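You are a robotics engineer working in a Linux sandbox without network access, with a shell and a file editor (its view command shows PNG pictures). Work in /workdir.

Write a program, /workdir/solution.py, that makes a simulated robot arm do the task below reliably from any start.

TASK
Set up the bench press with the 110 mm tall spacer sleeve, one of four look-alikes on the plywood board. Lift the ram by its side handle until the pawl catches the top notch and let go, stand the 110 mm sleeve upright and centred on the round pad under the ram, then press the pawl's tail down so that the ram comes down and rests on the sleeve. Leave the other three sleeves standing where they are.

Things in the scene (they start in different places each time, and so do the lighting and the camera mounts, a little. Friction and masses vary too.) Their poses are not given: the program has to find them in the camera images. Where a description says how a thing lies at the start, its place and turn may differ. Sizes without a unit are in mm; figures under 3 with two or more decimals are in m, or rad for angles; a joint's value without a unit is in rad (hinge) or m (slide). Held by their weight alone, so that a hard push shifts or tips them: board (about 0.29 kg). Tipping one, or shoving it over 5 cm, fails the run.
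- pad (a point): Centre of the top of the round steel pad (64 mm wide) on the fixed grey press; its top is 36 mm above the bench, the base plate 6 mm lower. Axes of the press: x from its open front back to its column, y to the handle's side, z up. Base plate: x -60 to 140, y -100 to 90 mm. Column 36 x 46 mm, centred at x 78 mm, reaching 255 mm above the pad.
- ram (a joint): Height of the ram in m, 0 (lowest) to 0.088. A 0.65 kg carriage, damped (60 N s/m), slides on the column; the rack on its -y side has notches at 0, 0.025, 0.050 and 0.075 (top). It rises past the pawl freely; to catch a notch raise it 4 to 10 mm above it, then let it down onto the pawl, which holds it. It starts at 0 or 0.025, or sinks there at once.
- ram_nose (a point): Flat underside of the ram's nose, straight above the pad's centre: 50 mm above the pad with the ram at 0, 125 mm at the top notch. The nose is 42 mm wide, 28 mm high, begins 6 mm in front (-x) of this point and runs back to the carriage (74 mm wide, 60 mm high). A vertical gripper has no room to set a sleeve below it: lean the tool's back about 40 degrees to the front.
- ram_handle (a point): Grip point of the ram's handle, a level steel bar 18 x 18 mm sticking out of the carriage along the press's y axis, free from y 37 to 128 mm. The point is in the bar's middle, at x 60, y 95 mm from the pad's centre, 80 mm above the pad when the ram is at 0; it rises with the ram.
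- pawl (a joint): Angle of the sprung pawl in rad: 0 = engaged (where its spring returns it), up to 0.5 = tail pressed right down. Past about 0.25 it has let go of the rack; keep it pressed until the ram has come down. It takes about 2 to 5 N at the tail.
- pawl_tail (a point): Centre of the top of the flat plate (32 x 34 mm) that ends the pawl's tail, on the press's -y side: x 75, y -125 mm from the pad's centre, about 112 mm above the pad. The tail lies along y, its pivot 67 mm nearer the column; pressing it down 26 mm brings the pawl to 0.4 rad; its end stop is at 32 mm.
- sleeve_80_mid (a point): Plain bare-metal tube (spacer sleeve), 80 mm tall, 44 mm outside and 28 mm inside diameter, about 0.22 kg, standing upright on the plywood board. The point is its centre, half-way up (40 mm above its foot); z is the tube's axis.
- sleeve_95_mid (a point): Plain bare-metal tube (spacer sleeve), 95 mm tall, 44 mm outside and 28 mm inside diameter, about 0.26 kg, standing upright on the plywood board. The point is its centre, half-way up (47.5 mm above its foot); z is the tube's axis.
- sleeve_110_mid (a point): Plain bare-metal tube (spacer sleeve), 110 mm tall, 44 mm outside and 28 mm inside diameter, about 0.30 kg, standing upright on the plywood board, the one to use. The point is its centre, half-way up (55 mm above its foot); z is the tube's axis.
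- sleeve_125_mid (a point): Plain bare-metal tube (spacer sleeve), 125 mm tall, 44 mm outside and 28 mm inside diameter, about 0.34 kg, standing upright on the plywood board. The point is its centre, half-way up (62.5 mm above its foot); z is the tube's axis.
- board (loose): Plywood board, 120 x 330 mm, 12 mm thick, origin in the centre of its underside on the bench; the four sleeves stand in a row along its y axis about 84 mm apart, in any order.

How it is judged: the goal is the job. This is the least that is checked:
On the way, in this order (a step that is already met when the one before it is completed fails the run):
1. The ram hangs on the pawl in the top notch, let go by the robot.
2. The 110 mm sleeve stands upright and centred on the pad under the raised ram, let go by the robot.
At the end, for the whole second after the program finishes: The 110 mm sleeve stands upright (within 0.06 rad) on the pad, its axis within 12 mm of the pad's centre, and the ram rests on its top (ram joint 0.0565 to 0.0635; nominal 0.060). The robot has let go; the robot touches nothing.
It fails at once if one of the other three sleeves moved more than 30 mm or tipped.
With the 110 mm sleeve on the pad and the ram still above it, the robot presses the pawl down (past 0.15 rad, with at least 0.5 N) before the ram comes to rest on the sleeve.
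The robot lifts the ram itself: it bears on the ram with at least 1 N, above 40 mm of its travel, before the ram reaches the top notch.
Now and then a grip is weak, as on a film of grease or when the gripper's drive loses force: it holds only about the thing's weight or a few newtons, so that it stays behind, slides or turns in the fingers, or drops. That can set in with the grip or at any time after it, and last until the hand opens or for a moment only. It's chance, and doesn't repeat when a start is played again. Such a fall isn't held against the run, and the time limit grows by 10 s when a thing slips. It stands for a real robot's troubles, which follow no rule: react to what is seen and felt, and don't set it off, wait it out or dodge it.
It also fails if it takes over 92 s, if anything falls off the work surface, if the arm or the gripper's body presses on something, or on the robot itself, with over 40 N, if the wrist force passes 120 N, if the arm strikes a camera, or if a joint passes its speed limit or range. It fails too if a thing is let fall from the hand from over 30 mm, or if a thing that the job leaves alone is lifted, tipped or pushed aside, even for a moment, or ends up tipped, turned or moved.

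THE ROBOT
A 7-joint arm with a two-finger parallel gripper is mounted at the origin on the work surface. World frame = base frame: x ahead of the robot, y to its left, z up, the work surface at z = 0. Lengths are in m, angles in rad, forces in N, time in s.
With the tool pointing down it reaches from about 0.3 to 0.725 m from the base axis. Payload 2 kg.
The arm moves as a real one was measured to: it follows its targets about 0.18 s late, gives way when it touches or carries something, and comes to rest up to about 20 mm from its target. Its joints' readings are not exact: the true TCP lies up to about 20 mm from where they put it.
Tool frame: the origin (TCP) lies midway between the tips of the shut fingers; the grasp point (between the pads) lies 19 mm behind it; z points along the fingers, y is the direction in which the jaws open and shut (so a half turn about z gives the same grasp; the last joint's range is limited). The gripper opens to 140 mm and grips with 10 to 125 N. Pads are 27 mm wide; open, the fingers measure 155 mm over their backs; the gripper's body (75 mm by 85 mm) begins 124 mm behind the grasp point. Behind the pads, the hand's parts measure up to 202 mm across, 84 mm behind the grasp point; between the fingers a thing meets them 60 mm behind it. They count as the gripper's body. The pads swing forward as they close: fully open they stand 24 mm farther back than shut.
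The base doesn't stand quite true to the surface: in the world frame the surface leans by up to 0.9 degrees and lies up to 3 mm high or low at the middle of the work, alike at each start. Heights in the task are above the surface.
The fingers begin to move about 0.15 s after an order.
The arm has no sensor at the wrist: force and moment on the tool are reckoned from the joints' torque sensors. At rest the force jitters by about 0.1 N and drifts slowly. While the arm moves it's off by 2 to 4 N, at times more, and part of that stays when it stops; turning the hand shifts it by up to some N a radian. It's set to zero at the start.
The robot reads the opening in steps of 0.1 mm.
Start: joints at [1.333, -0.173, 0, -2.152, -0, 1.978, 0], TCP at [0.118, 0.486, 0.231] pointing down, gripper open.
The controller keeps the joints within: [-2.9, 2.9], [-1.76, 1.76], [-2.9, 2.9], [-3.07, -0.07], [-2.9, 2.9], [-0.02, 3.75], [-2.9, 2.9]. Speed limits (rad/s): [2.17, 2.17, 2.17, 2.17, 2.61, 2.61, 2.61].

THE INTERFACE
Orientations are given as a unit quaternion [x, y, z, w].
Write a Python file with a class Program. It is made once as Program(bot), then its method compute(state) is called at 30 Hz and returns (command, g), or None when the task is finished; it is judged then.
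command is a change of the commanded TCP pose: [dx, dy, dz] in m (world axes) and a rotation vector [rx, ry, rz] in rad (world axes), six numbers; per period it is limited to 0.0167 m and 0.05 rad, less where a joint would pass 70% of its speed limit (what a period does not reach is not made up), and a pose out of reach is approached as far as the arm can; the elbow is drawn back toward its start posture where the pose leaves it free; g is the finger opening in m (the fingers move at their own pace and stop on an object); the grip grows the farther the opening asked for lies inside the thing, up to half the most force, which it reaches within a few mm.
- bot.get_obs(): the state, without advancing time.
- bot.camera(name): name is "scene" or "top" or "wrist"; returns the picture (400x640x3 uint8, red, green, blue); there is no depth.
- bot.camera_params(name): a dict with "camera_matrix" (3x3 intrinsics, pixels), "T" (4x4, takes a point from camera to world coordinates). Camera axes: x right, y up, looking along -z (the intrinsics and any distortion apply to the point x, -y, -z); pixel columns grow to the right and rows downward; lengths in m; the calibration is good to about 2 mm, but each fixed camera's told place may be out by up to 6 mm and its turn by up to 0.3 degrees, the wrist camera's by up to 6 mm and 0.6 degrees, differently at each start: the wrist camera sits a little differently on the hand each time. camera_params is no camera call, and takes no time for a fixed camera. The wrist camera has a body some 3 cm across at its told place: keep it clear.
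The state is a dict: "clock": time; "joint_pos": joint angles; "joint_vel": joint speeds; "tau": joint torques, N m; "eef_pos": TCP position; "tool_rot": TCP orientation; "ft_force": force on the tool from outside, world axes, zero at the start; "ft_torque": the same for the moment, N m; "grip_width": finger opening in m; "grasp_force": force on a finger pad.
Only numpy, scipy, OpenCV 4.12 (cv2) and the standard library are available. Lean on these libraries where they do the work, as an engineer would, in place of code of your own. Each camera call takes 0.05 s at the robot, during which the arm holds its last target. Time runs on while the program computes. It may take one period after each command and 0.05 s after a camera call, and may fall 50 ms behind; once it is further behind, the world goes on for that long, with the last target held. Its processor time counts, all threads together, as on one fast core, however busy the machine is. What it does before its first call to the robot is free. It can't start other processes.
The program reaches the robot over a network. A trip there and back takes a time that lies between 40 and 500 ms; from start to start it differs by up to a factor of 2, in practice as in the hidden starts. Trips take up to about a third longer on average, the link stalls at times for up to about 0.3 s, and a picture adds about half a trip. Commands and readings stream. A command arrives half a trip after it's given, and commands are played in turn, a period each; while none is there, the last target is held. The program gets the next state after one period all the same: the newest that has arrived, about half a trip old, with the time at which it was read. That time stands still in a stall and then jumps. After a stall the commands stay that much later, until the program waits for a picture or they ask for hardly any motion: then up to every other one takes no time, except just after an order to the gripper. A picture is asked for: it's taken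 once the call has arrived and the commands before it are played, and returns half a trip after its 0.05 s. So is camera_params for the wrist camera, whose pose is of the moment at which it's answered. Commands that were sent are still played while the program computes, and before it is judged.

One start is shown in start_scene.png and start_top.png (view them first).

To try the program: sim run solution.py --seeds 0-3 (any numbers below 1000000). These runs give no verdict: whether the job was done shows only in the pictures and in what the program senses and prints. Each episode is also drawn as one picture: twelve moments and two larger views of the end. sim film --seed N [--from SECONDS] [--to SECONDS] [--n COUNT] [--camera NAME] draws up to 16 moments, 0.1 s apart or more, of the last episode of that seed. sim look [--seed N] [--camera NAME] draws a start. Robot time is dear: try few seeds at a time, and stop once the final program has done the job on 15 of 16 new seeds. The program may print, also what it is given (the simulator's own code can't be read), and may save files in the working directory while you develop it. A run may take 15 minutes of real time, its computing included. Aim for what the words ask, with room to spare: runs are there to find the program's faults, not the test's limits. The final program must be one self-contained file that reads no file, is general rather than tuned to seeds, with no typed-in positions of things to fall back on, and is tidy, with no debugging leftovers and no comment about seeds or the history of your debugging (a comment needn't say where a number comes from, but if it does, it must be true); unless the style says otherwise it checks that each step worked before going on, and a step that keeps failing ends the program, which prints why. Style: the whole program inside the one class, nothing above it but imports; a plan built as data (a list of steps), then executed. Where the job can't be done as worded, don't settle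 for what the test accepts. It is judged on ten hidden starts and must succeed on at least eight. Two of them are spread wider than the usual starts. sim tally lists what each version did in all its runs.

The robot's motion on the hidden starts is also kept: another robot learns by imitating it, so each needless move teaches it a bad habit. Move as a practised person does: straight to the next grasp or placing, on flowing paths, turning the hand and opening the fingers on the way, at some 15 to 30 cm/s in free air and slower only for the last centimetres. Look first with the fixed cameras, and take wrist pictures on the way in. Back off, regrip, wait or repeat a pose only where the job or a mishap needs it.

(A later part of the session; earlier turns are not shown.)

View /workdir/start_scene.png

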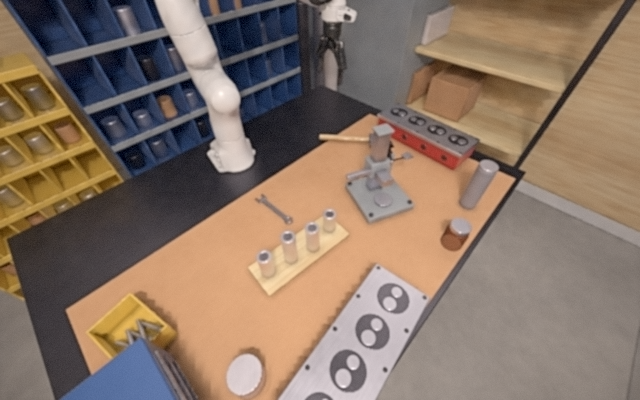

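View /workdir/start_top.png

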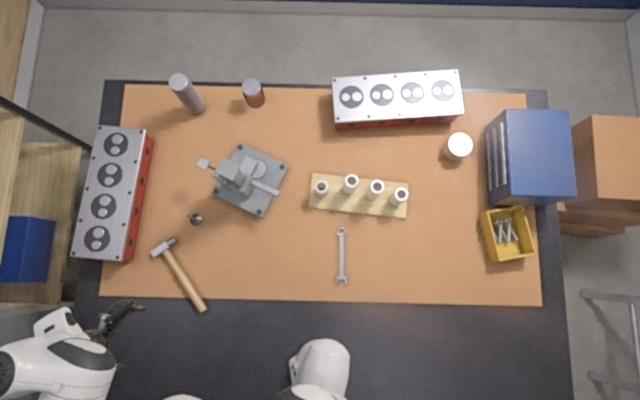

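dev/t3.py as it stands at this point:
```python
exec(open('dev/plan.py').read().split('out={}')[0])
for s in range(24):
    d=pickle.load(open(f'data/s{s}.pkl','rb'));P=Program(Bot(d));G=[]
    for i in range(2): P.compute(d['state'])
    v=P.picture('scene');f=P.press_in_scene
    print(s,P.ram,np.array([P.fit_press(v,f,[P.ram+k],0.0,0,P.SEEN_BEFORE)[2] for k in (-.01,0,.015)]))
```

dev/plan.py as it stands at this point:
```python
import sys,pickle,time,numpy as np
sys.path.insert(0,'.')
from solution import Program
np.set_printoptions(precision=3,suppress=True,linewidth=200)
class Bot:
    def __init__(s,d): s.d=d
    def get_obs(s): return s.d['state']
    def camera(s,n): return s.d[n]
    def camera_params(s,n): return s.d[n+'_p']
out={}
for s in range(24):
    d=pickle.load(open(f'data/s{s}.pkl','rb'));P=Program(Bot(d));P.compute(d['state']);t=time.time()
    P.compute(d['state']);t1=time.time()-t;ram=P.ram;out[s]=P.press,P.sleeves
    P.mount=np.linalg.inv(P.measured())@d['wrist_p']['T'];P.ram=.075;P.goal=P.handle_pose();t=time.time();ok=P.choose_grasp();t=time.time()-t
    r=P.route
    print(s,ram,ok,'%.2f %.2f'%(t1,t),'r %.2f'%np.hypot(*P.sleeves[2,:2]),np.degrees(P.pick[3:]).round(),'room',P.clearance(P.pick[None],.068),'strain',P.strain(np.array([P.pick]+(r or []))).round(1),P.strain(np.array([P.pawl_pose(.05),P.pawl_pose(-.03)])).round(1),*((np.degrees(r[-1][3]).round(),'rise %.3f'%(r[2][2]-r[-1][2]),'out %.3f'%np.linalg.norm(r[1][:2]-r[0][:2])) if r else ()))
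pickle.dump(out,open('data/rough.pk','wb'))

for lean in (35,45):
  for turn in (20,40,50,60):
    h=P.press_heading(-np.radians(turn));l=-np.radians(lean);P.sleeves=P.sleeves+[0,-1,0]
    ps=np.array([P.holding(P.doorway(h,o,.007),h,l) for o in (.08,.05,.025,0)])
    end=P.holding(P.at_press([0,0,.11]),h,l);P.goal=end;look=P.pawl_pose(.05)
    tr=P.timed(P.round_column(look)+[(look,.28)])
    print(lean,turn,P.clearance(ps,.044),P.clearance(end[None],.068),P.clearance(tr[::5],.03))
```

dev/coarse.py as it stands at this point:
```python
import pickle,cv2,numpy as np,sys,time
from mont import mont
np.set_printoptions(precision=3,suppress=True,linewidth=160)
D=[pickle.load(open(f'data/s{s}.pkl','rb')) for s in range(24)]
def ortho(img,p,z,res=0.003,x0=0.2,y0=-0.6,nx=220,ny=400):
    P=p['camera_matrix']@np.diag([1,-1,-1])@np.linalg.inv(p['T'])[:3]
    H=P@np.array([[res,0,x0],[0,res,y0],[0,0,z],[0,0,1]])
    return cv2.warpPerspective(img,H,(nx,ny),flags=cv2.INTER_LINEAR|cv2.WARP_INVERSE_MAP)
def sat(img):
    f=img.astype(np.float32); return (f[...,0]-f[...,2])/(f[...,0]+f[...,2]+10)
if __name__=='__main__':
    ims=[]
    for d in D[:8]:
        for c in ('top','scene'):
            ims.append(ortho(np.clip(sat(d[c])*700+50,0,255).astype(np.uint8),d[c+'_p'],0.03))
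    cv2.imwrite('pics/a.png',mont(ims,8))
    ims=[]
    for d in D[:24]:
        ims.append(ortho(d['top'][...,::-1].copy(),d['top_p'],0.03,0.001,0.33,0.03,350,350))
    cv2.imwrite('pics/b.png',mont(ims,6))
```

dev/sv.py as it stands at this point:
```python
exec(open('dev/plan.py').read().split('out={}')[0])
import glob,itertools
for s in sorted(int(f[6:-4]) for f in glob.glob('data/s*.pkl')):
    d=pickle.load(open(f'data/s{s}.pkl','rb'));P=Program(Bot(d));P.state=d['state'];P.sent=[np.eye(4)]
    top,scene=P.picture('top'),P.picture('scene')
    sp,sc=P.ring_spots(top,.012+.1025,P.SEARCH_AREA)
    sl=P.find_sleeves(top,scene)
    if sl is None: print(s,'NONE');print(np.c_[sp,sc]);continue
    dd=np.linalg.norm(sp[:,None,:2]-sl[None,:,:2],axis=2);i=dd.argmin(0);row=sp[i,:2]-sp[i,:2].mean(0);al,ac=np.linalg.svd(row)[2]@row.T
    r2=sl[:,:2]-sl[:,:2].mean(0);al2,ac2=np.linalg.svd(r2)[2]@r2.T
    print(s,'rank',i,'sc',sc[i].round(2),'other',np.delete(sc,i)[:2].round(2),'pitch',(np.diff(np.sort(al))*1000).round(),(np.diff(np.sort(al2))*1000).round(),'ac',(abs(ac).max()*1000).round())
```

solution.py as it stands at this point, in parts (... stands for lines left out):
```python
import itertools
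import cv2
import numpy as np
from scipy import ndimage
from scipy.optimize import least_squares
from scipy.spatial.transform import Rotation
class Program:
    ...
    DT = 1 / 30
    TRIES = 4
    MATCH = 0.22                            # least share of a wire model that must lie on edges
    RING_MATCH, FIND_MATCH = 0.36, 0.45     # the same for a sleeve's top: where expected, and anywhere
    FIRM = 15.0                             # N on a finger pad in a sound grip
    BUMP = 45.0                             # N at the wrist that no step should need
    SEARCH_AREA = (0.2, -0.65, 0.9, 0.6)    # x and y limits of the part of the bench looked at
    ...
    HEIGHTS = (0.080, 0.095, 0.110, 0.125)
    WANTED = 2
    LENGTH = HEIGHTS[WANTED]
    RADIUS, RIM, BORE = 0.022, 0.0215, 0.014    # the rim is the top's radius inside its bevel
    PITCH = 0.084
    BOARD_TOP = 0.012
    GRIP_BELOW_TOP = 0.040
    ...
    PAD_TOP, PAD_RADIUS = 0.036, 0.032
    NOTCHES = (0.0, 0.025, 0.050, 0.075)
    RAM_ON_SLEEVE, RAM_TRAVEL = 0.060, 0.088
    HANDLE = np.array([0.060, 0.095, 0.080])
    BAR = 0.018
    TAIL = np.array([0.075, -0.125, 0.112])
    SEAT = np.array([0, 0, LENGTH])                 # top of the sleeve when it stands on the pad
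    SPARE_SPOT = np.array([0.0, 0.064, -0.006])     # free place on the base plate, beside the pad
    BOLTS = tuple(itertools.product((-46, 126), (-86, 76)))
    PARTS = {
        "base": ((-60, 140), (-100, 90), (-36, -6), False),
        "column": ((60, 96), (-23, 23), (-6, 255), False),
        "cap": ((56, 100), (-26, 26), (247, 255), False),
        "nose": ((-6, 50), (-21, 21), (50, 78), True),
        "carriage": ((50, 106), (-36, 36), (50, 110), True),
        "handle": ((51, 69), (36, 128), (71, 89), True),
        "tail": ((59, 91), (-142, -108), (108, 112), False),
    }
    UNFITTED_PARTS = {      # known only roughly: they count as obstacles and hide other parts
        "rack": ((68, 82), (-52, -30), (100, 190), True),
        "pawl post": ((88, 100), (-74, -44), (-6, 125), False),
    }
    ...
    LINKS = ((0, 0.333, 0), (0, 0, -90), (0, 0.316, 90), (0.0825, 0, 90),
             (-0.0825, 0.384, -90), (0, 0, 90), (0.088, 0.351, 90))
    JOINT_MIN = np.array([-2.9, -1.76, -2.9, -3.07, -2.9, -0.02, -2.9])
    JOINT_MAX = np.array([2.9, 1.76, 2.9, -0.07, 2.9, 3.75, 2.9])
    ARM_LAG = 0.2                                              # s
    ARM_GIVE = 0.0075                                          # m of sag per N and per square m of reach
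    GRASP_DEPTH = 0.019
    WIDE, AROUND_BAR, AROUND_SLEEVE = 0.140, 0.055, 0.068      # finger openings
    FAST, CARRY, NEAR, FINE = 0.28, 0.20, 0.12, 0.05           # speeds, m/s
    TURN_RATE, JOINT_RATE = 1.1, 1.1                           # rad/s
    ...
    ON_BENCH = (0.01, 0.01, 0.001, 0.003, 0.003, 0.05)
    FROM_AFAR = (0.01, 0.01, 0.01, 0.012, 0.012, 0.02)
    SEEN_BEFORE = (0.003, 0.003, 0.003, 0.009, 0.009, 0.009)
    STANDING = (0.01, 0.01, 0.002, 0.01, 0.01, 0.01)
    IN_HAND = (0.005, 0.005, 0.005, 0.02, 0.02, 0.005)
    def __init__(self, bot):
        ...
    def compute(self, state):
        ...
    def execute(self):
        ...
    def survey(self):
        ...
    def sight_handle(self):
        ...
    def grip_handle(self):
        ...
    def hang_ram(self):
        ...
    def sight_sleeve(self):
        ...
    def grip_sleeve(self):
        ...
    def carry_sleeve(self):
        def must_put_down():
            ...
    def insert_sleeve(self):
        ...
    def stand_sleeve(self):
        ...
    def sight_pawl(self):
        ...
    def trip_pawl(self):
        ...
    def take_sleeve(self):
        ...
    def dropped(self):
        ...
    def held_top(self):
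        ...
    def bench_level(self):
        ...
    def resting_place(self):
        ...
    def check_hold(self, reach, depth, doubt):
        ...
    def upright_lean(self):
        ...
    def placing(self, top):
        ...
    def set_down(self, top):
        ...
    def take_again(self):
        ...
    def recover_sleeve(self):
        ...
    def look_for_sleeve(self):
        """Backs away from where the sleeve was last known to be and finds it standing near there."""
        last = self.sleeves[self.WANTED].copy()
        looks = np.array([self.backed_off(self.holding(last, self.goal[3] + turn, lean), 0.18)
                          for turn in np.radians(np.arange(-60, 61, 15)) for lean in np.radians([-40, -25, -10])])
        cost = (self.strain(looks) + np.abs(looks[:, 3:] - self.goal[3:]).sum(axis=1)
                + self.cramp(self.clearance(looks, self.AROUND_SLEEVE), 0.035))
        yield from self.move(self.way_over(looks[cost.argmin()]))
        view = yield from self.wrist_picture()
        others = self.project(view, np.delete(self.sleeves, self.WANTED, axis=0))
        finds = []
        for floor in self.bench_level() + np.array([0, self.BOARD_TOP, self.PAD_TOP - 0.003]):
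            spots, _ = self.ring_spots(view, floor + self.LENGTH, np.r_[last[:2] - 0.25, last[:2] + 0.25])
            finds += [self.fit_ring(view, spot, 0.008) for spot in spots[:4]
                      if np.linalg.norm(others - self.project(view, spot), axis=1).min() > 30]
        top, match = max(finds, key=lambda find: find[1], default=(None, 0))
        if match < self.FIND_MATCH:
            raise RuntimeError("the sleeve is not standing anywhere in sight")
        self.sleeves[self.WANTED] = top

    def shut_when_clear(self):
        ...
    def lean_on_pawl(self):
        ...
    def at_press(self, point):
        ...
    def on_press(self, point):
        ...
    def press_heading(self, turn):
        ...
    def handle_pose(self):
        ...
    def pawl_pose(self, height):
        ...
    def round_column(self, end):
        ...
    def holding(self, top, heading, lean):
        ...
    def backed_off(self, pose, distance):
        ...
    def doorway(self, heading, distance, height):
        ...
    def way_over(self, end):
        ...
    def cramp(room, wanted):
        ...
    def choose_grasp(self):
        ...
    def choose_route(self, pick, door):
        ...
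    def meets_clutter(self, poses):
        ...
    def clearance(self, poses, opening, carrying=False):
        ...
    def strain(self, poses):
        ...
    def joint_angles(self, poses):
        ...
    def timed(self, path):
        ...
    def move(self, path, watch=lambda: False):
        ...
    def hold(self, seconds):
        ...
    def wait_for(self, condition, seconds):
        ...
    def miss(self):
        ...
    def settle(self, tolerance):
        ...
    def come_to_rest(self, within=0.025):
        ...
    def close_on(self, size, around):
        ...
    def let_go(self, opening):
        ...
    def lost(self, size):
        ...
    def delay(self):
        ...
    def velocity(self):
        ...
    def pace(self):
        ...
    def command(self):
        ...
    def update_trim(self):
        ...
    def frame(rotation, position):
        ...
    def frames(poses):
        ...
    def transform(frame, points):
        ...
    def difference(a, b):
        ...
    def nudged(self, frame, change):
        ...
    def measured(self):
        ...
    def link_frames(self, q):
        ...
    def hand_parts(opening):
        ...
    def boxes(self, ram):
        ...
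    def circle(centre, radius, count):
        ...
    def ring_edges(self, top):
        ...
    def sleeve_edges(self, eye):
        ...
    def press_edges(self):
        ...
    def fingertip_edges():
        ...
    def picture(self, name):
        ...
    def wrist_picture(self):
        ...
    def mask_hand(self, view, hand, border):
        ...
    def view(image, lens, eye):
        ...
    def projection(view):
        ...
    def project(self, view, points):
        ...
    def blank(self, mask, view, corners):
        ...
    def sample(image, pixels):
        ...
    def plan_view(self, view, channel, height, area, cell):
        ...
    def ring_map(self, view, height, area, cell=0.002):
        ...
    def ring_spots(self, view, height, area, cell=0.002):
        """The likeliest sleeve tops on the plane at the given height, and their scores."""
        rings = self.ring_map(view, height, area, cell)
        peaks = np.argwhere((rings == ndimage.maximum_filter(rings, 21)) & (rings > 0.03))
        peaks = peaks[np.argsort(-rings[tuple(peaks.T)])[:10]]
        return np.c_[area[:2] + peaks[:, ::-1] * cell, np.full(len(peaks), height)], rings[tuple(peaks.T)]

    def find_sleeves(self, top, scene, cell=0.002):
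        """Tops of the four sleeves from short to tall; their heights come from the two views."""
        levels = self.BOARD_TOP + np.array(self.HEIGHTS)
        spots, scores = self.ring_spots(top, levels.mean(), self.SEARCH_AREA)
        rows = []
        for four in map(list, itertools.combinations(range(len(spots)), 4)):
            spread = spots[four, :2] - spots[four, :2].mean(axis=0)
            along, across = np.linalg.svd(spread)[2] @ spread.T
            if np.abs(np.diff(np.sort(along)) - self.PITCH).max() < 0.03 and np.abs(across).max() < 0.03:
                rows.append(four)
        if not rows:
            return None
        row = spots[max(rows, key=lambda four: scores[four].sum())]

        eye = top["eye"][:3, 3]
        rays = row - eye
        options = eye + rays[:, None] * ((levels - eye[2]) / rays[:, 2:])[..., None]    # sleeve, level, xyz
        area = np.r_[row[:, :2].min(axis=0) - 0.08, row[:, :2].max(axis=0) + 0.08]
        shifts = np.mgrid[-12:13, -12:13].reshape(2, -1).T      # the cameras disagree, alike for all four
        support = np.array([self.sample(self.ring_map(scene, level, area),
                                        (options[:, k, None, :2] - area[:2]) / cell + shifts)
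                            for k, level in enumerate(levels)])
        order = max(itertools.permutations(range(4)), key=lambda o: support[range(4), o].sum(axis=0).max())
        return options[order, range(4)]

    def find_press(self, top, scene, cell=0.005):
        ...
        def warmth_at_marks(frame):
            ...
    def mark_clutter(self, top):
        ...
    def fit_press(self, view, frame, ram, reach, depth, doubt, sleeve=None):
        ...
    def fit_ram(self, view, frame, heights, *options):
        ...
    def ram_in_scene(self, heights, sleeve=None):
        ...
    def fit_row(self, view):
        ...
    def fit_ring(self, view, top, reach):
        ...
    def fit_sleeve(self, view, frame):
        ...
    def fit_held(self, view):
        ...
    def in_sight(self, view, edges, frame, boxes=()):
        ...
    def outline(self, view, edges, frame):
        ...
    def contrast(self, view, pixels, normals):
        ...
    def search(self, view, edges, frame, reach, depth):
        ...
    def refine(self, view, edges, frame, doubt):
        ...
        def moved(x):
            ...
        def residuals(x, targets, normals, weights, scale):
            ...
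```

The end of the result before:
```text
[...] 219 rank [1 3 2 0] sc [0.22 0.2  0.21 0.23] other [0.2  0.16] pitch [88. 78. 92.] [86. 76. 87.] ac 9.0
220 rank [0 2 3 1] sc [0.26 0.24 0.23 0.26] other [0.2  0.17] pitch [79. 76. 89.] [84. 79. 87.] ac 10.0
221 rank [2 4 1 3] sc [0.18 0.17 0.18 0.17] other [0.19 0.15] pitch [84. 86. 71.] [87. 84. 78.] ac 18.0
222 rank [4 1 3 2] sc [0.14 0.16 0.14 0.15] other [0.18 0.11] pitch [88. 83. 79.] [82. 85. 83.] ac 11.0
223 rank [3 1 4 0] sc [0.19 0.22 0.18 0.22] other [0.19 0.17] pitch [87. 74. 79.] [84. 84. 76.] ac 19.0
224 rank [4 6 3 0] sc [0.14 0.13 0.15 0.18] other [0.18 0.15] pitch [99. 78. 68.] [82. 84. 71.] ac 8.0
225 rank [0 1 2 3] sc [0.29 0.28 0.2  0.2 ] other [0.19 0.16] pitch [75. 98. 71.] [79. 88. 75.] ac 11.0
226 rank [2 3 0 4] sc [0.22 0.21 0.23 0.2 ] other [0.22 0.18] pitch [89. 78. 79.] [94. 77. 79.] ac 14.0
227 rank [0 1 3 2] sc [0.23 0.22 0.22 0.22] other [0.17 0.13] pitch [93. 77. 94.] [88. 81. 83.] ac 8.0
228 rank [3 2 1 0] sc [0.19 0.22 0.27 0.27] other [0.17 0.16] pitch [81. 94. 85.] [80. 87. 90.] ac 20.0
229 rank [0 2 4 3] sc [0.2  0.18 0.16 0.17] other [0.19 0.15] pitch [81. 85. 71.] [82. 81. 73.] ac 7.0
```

```bash
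cd /workdir && cp pics/a.png pics/a0.png; cat > dev/sv2.py <<'E'
exec(open('dev/plan.py').read().split('out={}')[0])
import cv2
ims=[]
for s in (103,212,205,224):
    d=pickle.load(open(f'data/s{s}.pkl','rb'));P=Program(Bot(d));P.state=d['state'];P.sent=[np.eye(4)]
    top=P.picture('top');sp,sc=P.ring_spots(top,.012+.1025,P.SEARCH_AREA)
    im=cv2.resize(d['top'][...,::-1],None,fx=1.6,fy=1.6,interpolation=cv2.INTER_CUBIC)
    for p,c in zip(P.project(top,sp)*1.6,sc): cv2.circle(im,tuple(p.astype(int)),18,(0,255,0),1);cv2.putText(im,'%.2f'%c,tuple(p.astype(int)+[15,-15]),0,.45,(0,0,255),1)
    ims.append(im)
cv2.imwrite('pics/b.png',np.vstack([np.hstack(ims[:2]),np.hstack(ims[2:])]))
E
python3 dev/sv2.py
```

View /workdir/pics/b.png

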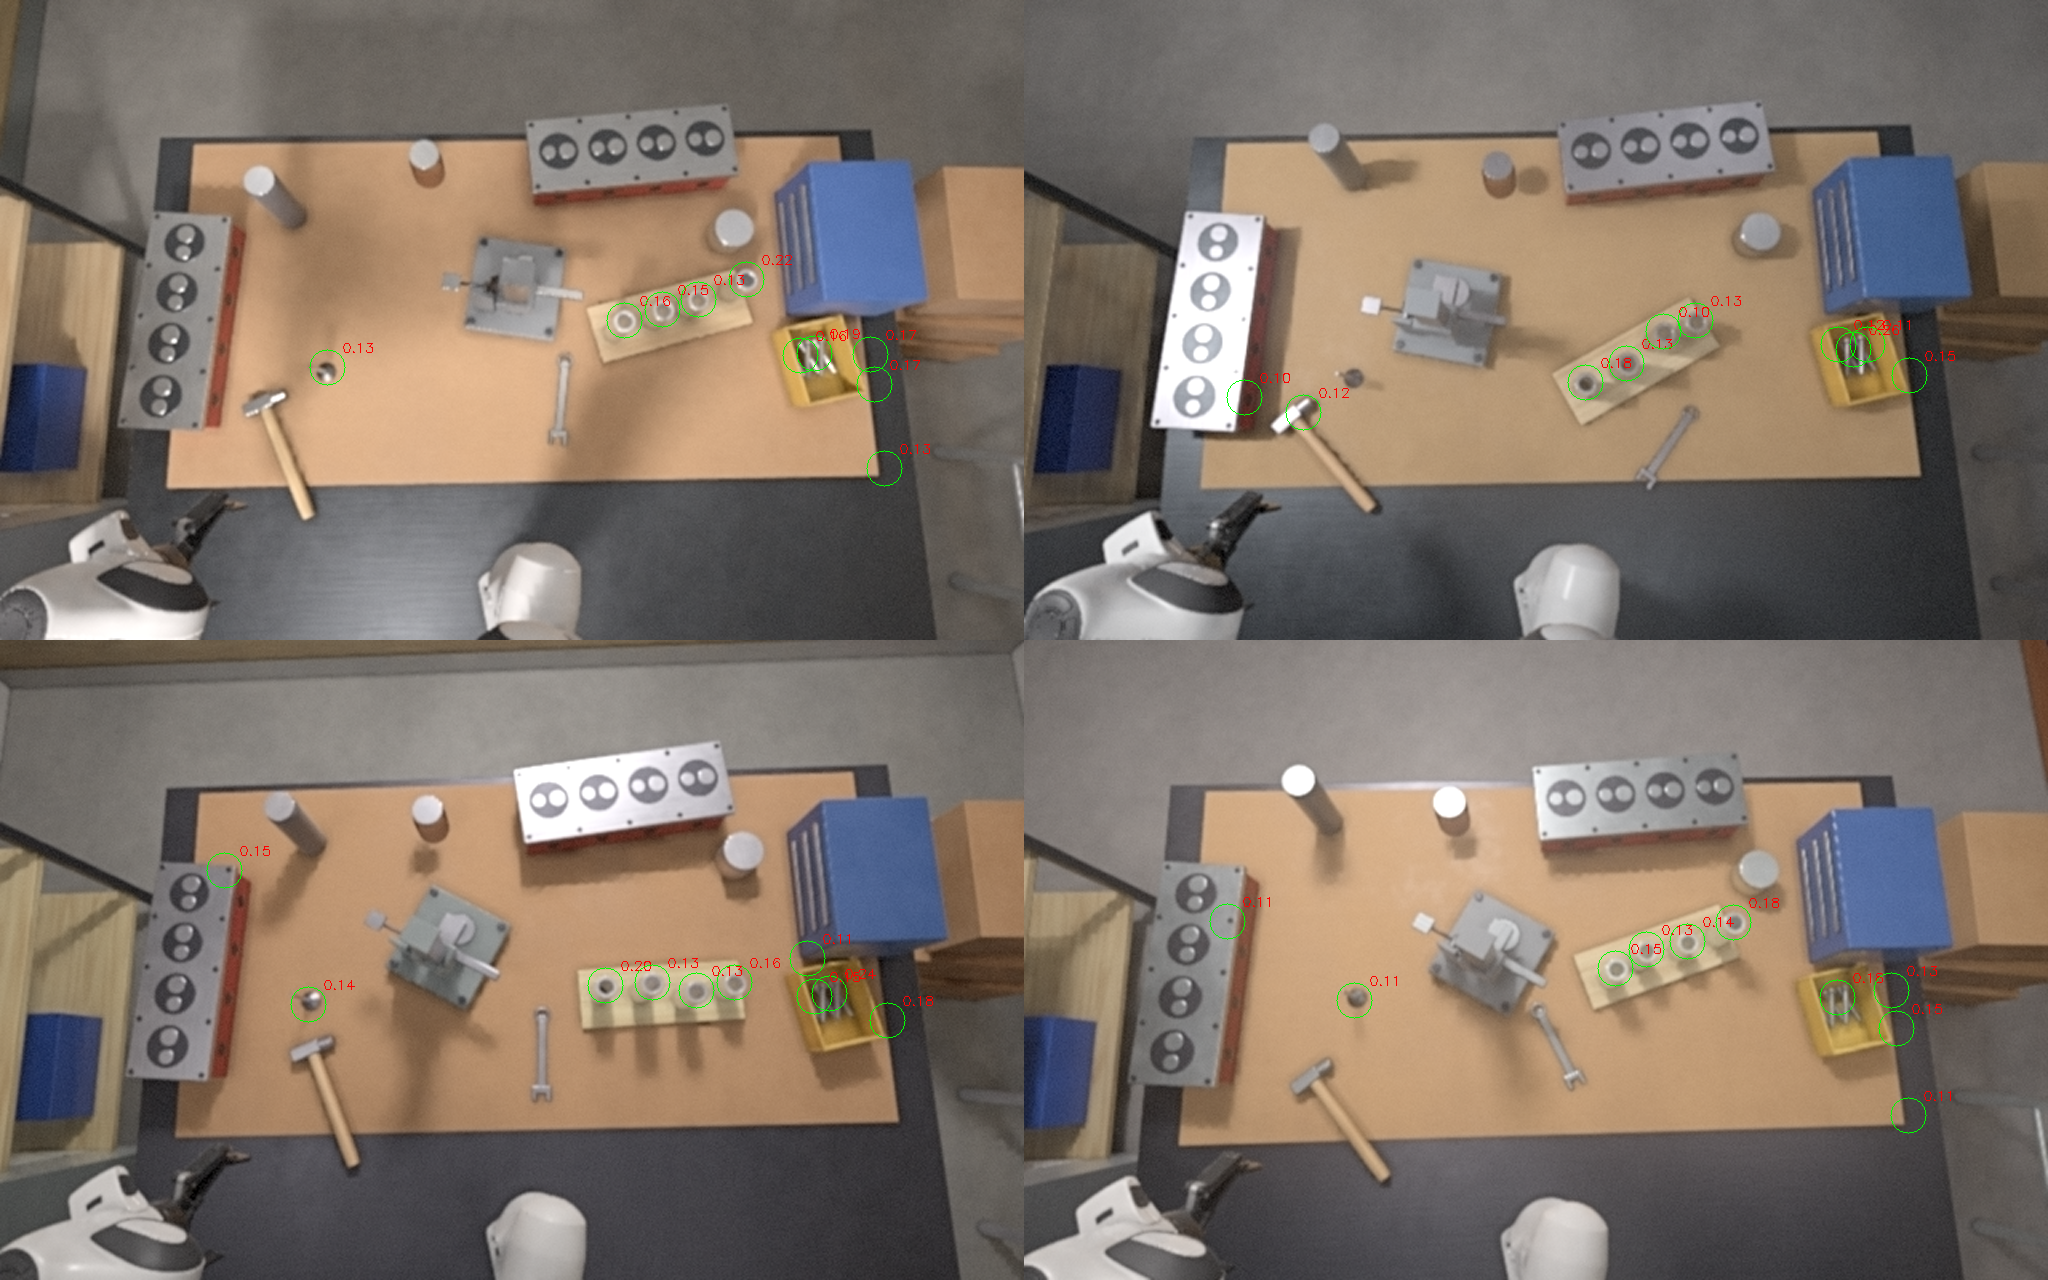

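```bash
cd /workdir && cat > dev/sv3.py <<'E'
exec(open('dev/plan.py').read().split('out={}')[0])
import glob,itertools
from scipy import ndimage
R=[]
for s in sorted(int(f[6:-4]) for f in glob.glob('data/s*.pkl')):
    d=pickle.load(open(f'data/s{s}.pkl','rb'));P=Program(Bot(d));P.state=d['state'];P.sent=[np.eye(4)]
    top,scene=P.picture('top'),P.picture('scene');sl=P.find_sleeves(top,scene)
    h=.1145;area=P.SEARCH_AREA;rings=P.ring_map(top,h,area)
    pk=np.argwhere((rings==ndimage.maximum_filter(rings,21))&(rings>.03));pk=pk[np.argsort(-rings[tuple(pk.T)])[:40]]
    sp=np.c_[area[:2]+pk[:,::-1]*.002,np.full(len(pk),h)];sc=rings[tuple(pk.T)]
    true=np.linalg.norm(sp[:,None,:2]-sl[None,:,:2],axis=2).argmin(0)
    def ring(ch,r): return P.sample(top[ch],P.project(top,sp[:,None]+P.circle([0,0,0],r,16)[:,:3]))
    g=ring('warmth',.028)-ring('warmth',.018)
    out=[]
    for x in (sc,np.percentile(g,25,axis=1),np.percentile(g,15,axis=1),sc*np.percentile(g,25,axis=1)*10):
        out+=[x[true].min(),np.delete(x,true).max(),(x>=x[true].min()).sum()]
    R.append(out)
print(np.percentile(R,[0,5,50,95,100],axis=0))
E
python3 dev/sv3.py
```

```text
[[ 0.105  0.13   4.     0.048  0.024  4.     0.047  0.013  4.     0.055  0.02   4.   ]
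 [ 0.131  0.143  4.     0.059  0.031  4.     0.056  0.015  4.     0.077  0.042  4.   ]
 [ 0.178  0.199  5.     0.078  0.053  4.     0.075  0.022  4.     0.134  0.096  4.   ]
 [ 0.228  0.268  7.6    0.095  0.078  5.     0.092  0.042  4.     0.212  0.199  5.   ]
 [ 0.245  0.325 10.     0.102  0.079  5.     0.096  0.045  4.     0.232  0.255  5.   ]]
```

```bash
cd /workdir && python3 - <<'E'
s=open('solution.py').read()
def rep(a,b):
    global s
    assert s.count(a)==1,a
    s=s.replace(a,b)
rep('''"""The likeliest sleeve tops on the plane at the given height, and their scores."""''','''"""The likeliest sleeve tops on the plane at the given height, the best first."""''')
rep("[tuple(peaks.T)])[:10]]","[tuple(peaks.T)])[:40]]")
rep("np.full(len(peaks), height)], rings[tuple(peaks.T)]","np.full(len(peaks), height)]")
rep("spots, _ = self.ring_spots(","spots = self.ring_spots(")
rep('''        spots, scores = self.ring_spots(top, levels.mean(), self.SEARCH_AREA)
        rows = []
        for four in map(list, itertools.combinations(range(len(spots)), 4)):
''','''        spots = self.ring_spots(top, levels.mean(), self.SEARCH_AREA)
        around, rim = (self.sample(top["warmth"], self.project(top, spots[:, None] + self.circle(0, r, 16)[:, :3]))
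                       for r in (0.028, 0.018))
        scores = np.percentile(around - rim, 15, axis=1)        # unlike clutter, a sleeve is grey all round
        rows = []
        for four in map(list, itertools.combinations(np.argsort(-scores)[:8], 4)):
''')
rep("self.PITCH).max() < 0.03 and np.abs(across).max() < 0.03","self.PITCH).max() < 0.04 and np.abs(across).max() < 0.04")
open('solution.py','w').write(s)
E
cat > dev/sv4.py <<'E'
exec(open('dev/plan.py').read().split('out={}')[0])
import glob,itertools,cv2
src=open('solution.py').read().replace("        return options[order, range(4)]","""        sc={o:support[range(4), o].sum(axis=0).max() for o in itertools.permutations(range(4))}
        self.dbg=(sc[order],max(v for o,v in sc.items() if o.index(2)!=order.index(2)),max(v for o,v in sc.items() if o!=order)); return options[order, range(4)]""")
exec(src);tiles=[]
for s in sorted(int(f[6:-4]) for f in glob.glob('data/s*.pkl')):
    d=pickle.load(open(f'data/s{s}.pkl','rb'));P=Program(Bot(d));P.compute(d['state']);P.compute(d['state'])
    sc=P.picture('scene');m=P.fit_ram(sc,P.press,P.NOTCHES[:2],.025,0,P.ON_BENCH)
    P.mount=np.linalg.inv(P.measured())@d['wrist_p']['T'];P.ram=.075;P.goal=P.handle_pose();P.choose_grasp();r=P.route
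    print(s,np.round(P.dbg,2),'%.2f'%(P.dbg[1]/P.dbg[0]),'press %.2f'%m[0][0],P.press[:2,3],'%.0f'%(np.degrees(np.arctan2(P.press[1,0],P.press[0,0]))%360),'gap %.3f'%P.on_press(P.sleeves)[:,1].min(),np.degrees(P.pick[3:]).round(),'room',P.clearance(P.pick[None],.068),'door',P.clearance(np.array([r[-1],P.holding(P.at_press(P.SEAT),*r[-1][3:])]),.068),'rise %.3f'%(r[2][2]-r[-1][2]))
E
python3 dev/sv4.py
```

```text
0 [0.92 0.74 0.74] 0.80 press 0.51 [0.587 0.175] 159 gap 0.233 [ 93. -40.] room [0.021] door [0.053 0.016] rise 0.000
1 [1.31 1.04 1.04] 0.79 press 0.57 [0.594 0.106] 161 gap 0.211 [ 75. -40.] room [0.022] door [0.053 0.016] rise 0.000
2 [0.9  0.68 0.68] 0.76 press 0.51 [0.614 0.244] 160 gap 0.304 [100. -40.] room [0.021] door [0.053 0.016] rise 0.000
3 [0.98 0.77 0.77] 0.79 press 0.51 [0.573 0.172] 153 gap 0.387 [ 15. -40.] room [0.017] door [0.049 0.016] rise 0.000
4 [0.94 0.73 0.73] 0.78 press 0.49 [0.598 0.195] 149 gap 0.196 [ 68. -40.] room [0.021] door [0.049 0.016] rise 0.000
5 [0.92 0.7  0.7 ] 0.76 press 0.55 [0.539 0.186] 149 gap 0.337 [ 61. -40.] room [0.022] door [0.043 0.016] rise 0.000
6 [1.   0.76 0.76] 0.76 press 0.50 [0.623 0.177] 157 gap 0.205 [ 68. -40.] room [0.034] door [0.052 0.016] rise 0.000
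7 [0.95 0.71 0.71] 0.74 press 0.47 [0.621 0.04 ] 150 gap 0.193 [ 64. -40.] room [0.03] door [0.053 0.016] rise 0.000
8 [0.67 0.53 0.53] 0.78 press 0.47 [0.518 0.259] 174 gap 0.245 [ 74. -40.] room [0.021] door [0.053 0.016] rise 0.000
9 [0.95 0.71 0.71] 0.75 press 0.56 [0.541 0.102] 153 gap 0.227 [ 56. -40.] room [0.027] door [0.049 0.016] rise 0.055
10 [0.95 0.73 0.73] 0.76 press 0.53 [0.609 0.164] 175 gap 0.339 [ 25. -40.] room [0.019] door [0.036 0.012] rise 0.000
11 [1.09 0.88 0.88] 0.80 press 0.48 [0.497 0.201] 167 gap 0.278 [ 80. -40.] room [0.022] door [0.053 0.017] rise 0.000
12 [0.88 0.66 0.66] 0.75 press 0.41 [0.58  0.269] 151 gap 0.311 [ 87. -40.] room [0.021] door [0.049 0.016] rise 0.000
13 [0.9  0.71 0.71] 0.80 press 0.54 [0.612 0.111] 154 gap 0.307 [ 65. -40.] room [0.037] door [0.053 0.016] rise 0.000
14 [0.72 0.54 0.54] 0.75 press 0.39 [0.496 0.24 ] 171 gap 0.202 [113. -35.] room [0.01] door [0.049 0.015] rise 0.000
15 [1.03 0.84 0.84] 0.81 press 0.43 [0.588 0.044] 154 gap 0.128 [ 76. -35.] room [0.01] door [0.038 0.015] rise 0.055
16 [0.97 0.73 0.73] 0.75 press 0.51 [0.639 0.08 ] 156 gap 0.206 [ 24. -40.] room [0.017] door [0.048 0.016] rise 0.000
17 [1.03 0.79 0.79] 0.76 press 0.52 [0.598 0.244] 167 gap 0.267 [ 83. -40.] room [0.02] door [0.048 0.016] rise 0.000
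18 [1.03 0.84 0.84] 0.82 press 0.49 [0.569 0.198] 150 gap 0.188 [ 80. -35.] room [0.01] door [0.043 0.015] rise 0.000
19 [0.86 0.67 0.67] 0.79 press 0.53 [0.558 0.036] 161 gap 0.131 [ 67. -40.] room [0.02] door [0.012 0.016] rise 0.105
20 [0.9  0.67 0.67] 0.74 press 0.47 [0.56 0.22] 167 gap 0.213 [ 85. -40.] room [0.022] door [0.053 0.017] rise 0.000
21 [1.08 0.85 0.85] 0.79 press 0.51 [0.513 0.177] 149 gap 0.205 [ 65. -40.] room [0.02] door [0.043 0.016] rise 0.000
22 [0.91 0.72 0.72] 0.79 press 0.44 [0.604 0.258] 161 gap 0.322 [ 75. -40.] room [0.046] door [0.053 0.016] rise 0.000
23 [0.74 0.55 0.55] 0.74 press 0.41 [0.494 0.206] 165 gap 0.186 [ 84. -40.] room [0.021] door [0.049 0.016] rise 0.000
103 [1.07 0.82 0.82] 0.77 press 0.58 [0.625 0.008] 171 gap 0.209 [ 48. -35.] room [0.024] door [0.034 0.009] rise 0.055
200 [1.21 0.91 0.91] 0.75 press 0.49 [0.64  0.118] 151 gap 0.246 [ 38. -40.] room [0.024] door [0.053 0.016] rise 0.000
201 [1.04 0.78 0.78] 0.75 press 0.53 [0.591 0.228] 151 gap 0.222 [ 87. -40.] room [0.021] door [0.049 0.016] rise 0.000
202 [1.04 0.78 0.78] 0.76 press 0.54 [0.589 0.162] 166 gap 0.210 [102. -40.] room [0.015] door [0.048 0.016] rise 0.000
203 [0.98 0.73 0.73] 0.75 press 0.46 [0.532 0.193] 151 gap 0.136 [ 82. -40.] room [0.023] door [0.043 0.016] rise 0.000
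204 [0.97 0.75 0.75] 0.77 press 0.45 [0.595 0.206] 163 gap 0.265 [ 60. -40.] room [0.016] door [0.053 0.016] rise 0.105
205 [0.96 0.7  0.7 ] 0.74 press 0.46 [0.597 0.141] 151 gap 0.315 [ 73. -40.] room [0.015] door [0.049 0.016] rise 0.000
206 [1.02 0.8  0.8 ] 0.78 press 0.50 [0.514 0.157] 151 gap 0.205 [ 88. -35.] room [0.009] door [0.043 0.015] rise 0.000
207 [0.86 0.66 0.66] 0.77 press 0.46 [0.611 0.22 ] 149 gap 0.381 [ 66. -40.] room [0.044] door [0.049 0.016] rise 0.000
208 [1.02 0.77 0.77] 0.75 press 0.50 [0.506 0.218] 161 gap 0.352 [ 76. -35.] room [0.01] door [0.049 0.015] rise 0.000
209 [0.9  0.71 0.71] 0.78 press 0.48 [0.612 0.185] 166 gap 0.400 [ 78. -40.] room [0.021] door [0.048 0.016] rise 0.000
210 [0.84 0.64 0.64] 0.76 press 0.41 [0.625 0.213] 155 gap 0.216 [ 68. -40.] room [0.05] door [0.053 0.017] rise 0.000
211 [0.83 0.74 0.74] 0.90 press 0.45 [0.56  0.187] 164 gap 0.133 [ 74. -40.] room [0.021] door [0.026 0.016] rise 0.000
212 [0.86 0.65 0.65] 0.75 press 0.52 [0.576 0.207] 169 gap 0.294 [ 92. -35.] room [0.016] door [0.053 0.015] rise 0.000
213 [1.01 0.8  0.8 ] 0.79 press 0.46 [0.494 0.239] 158 gap 0.247 [ 73. -40.] room [0.033] door [0.043 0.016] rise 0.000
214 [0.83 0.64 0.64] 0.77 press 0.45 [0.511 0.093] 172 gap 0.033 [ 82. -40.] room [0.02] door [0.036 0.012] rise 0.000
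215 [1.07 0.85 0.85] 0.80 press 0.51 [0.503 0.287] 147 gap 0.280 [ 67. -40.] room [0.021] door [0.043 0.016] rise 0.000
216 [0.87 0.66 0.66] 0.76 press 0.49 [0.61  0.215] 163 gap 0.194 [ 76. -40.] room [0.056] door [0.048 0.016] rise 0.000
217 [0.93 0.7  0.7 ] 0.75 press 0.50 [0.645 0.111] 165 gap 0.184 [ 73. -40.] room [0.021] door [0.036 0.012] rise 0.000
218 [0.93 0.74 0.74] 0.79 press 0.48 [0.495 0.172] 173 gap 0.244 [ 79. -40.] room [0.028] door [0.048 0.016] rise 0.000
219 [0.96 0.78 0.78] 0.81 press 0.48 [0.619 0.192] 175 gap 0.297 [  5. -40.] room [0.01] door [0.036 0.012] rise 0.055
220 [0.91 0.69 0.69] 0.76 press 0.43 [0.64  0.138] 161 gap 0.310 [ 69. -35.] room [0.01] door [0.048 0.015] rise 0.000
221 [1.03 0.78 0.78] 0.76 press 0.52 [0.633 0.136] 152 gap 0.255 [ 66. -40.] room [0.027] door [0.053 0.016] rise 0.000
222 [1.08 0.82 0.82] 0.76 press 0.45 [0.503 0.187] 159 gap 0.293 [ 69. -40.] room [0.02] door [0.049 0.016] rise 0.000
223 [0.99 0.74 0.74] 0.74 press 0.53 [0.544 0.155] 159 gap 0.188 [ 28. -40.] room [0.01] door [0.049 0.016] rise 0.000
224 [0.92 0.71 0.71] 0.77 press 0.46 [0.586 0.079] 149 gap 0.229 [100. -35.] room [0.01] door [0.049 0.015] rise 0.000
225 [0.93 0.7  0.7 ] 0.75 press 0.50 [0.642 0.142] 161 gap 0.292 [ 80. -40.] room [0.022] door [0.048 0.016] rise 0.000
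226 [0.89 0.68 0.68] 0.76 press 0.40 [0.477 0.257] 170 gap 0.403 [ 66. -40.] room [0.022] door [0.049 0.016] rise 0.105
227 [0.98 0.73 0.73] 0.74 press 0.44 [0.533 0.211] 174 gap 0.224 [106. -35.] room [0.014] door [0.053 0.015] rise 0.000
228 [0.87 0.66 0.66] 0.76 press 0.43 [0.57  0.191] 149 gap 0.225 [ 61. -40.] room [0.055] door [0.043 0.016] rise 0.000
229 [1.02 0.74 0.74] 0.73 press 0.51 [0.593 0.214] 155 gap 0.282 [ 67. -40.] room [0.041] door [0.049 0.016] rise 0.000
```

```bash
cd /workdir && cat > dev/sv2.py <<'E'
exec(open('dev/plan.py').read().split('out={}')[0])
import cv2
ims=[]
for s in (211,214):
  d=pickle.load(open(f'data/s{s}.pkl','rb'));P=Program(Bot(d));P.compute(d['state']);P.compute(d['state']);print(P.on_press(P.sleeves))
  for n in ('top','scene'):
    v=P.picture(n);im=cv2.resize(d[n][...,::-1],None,fx=1.6,fy=1.6,interpolation=cv2.INTER_CUBIC)
    for p,c in zip(P.project(v,P.sleeves)*1.6,P.HEIGHTS): cv2.circle(im,tuple(p.astype(int)),2,(0,255,0),-1);cv2.putText(im,'%d'%(c*1000),tuple(p.astype(int)+[12,-12]),0,.45,(0,0,255),1)
    ims.append(im)
cv2.imwrite('pics/b.png',np.vstack([np.hstack(ims[:2]),np.hstack(ims[2:])]))
E
python3 dev/sv2.py
```

View /workdir/pics/b.png

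```text
[[-0.055  0.133  0.057]
 [-0.091  0.298  0.073]
 [-0.097  0.208  0.088]
 [-0.127  0.37   0.103]]
[[-0.15   0.115  0.056]
 [-0.13   0.283  0.071]
 [-0.151  0.189  0.086]
 [-0.174  0.033  0.101]]
```

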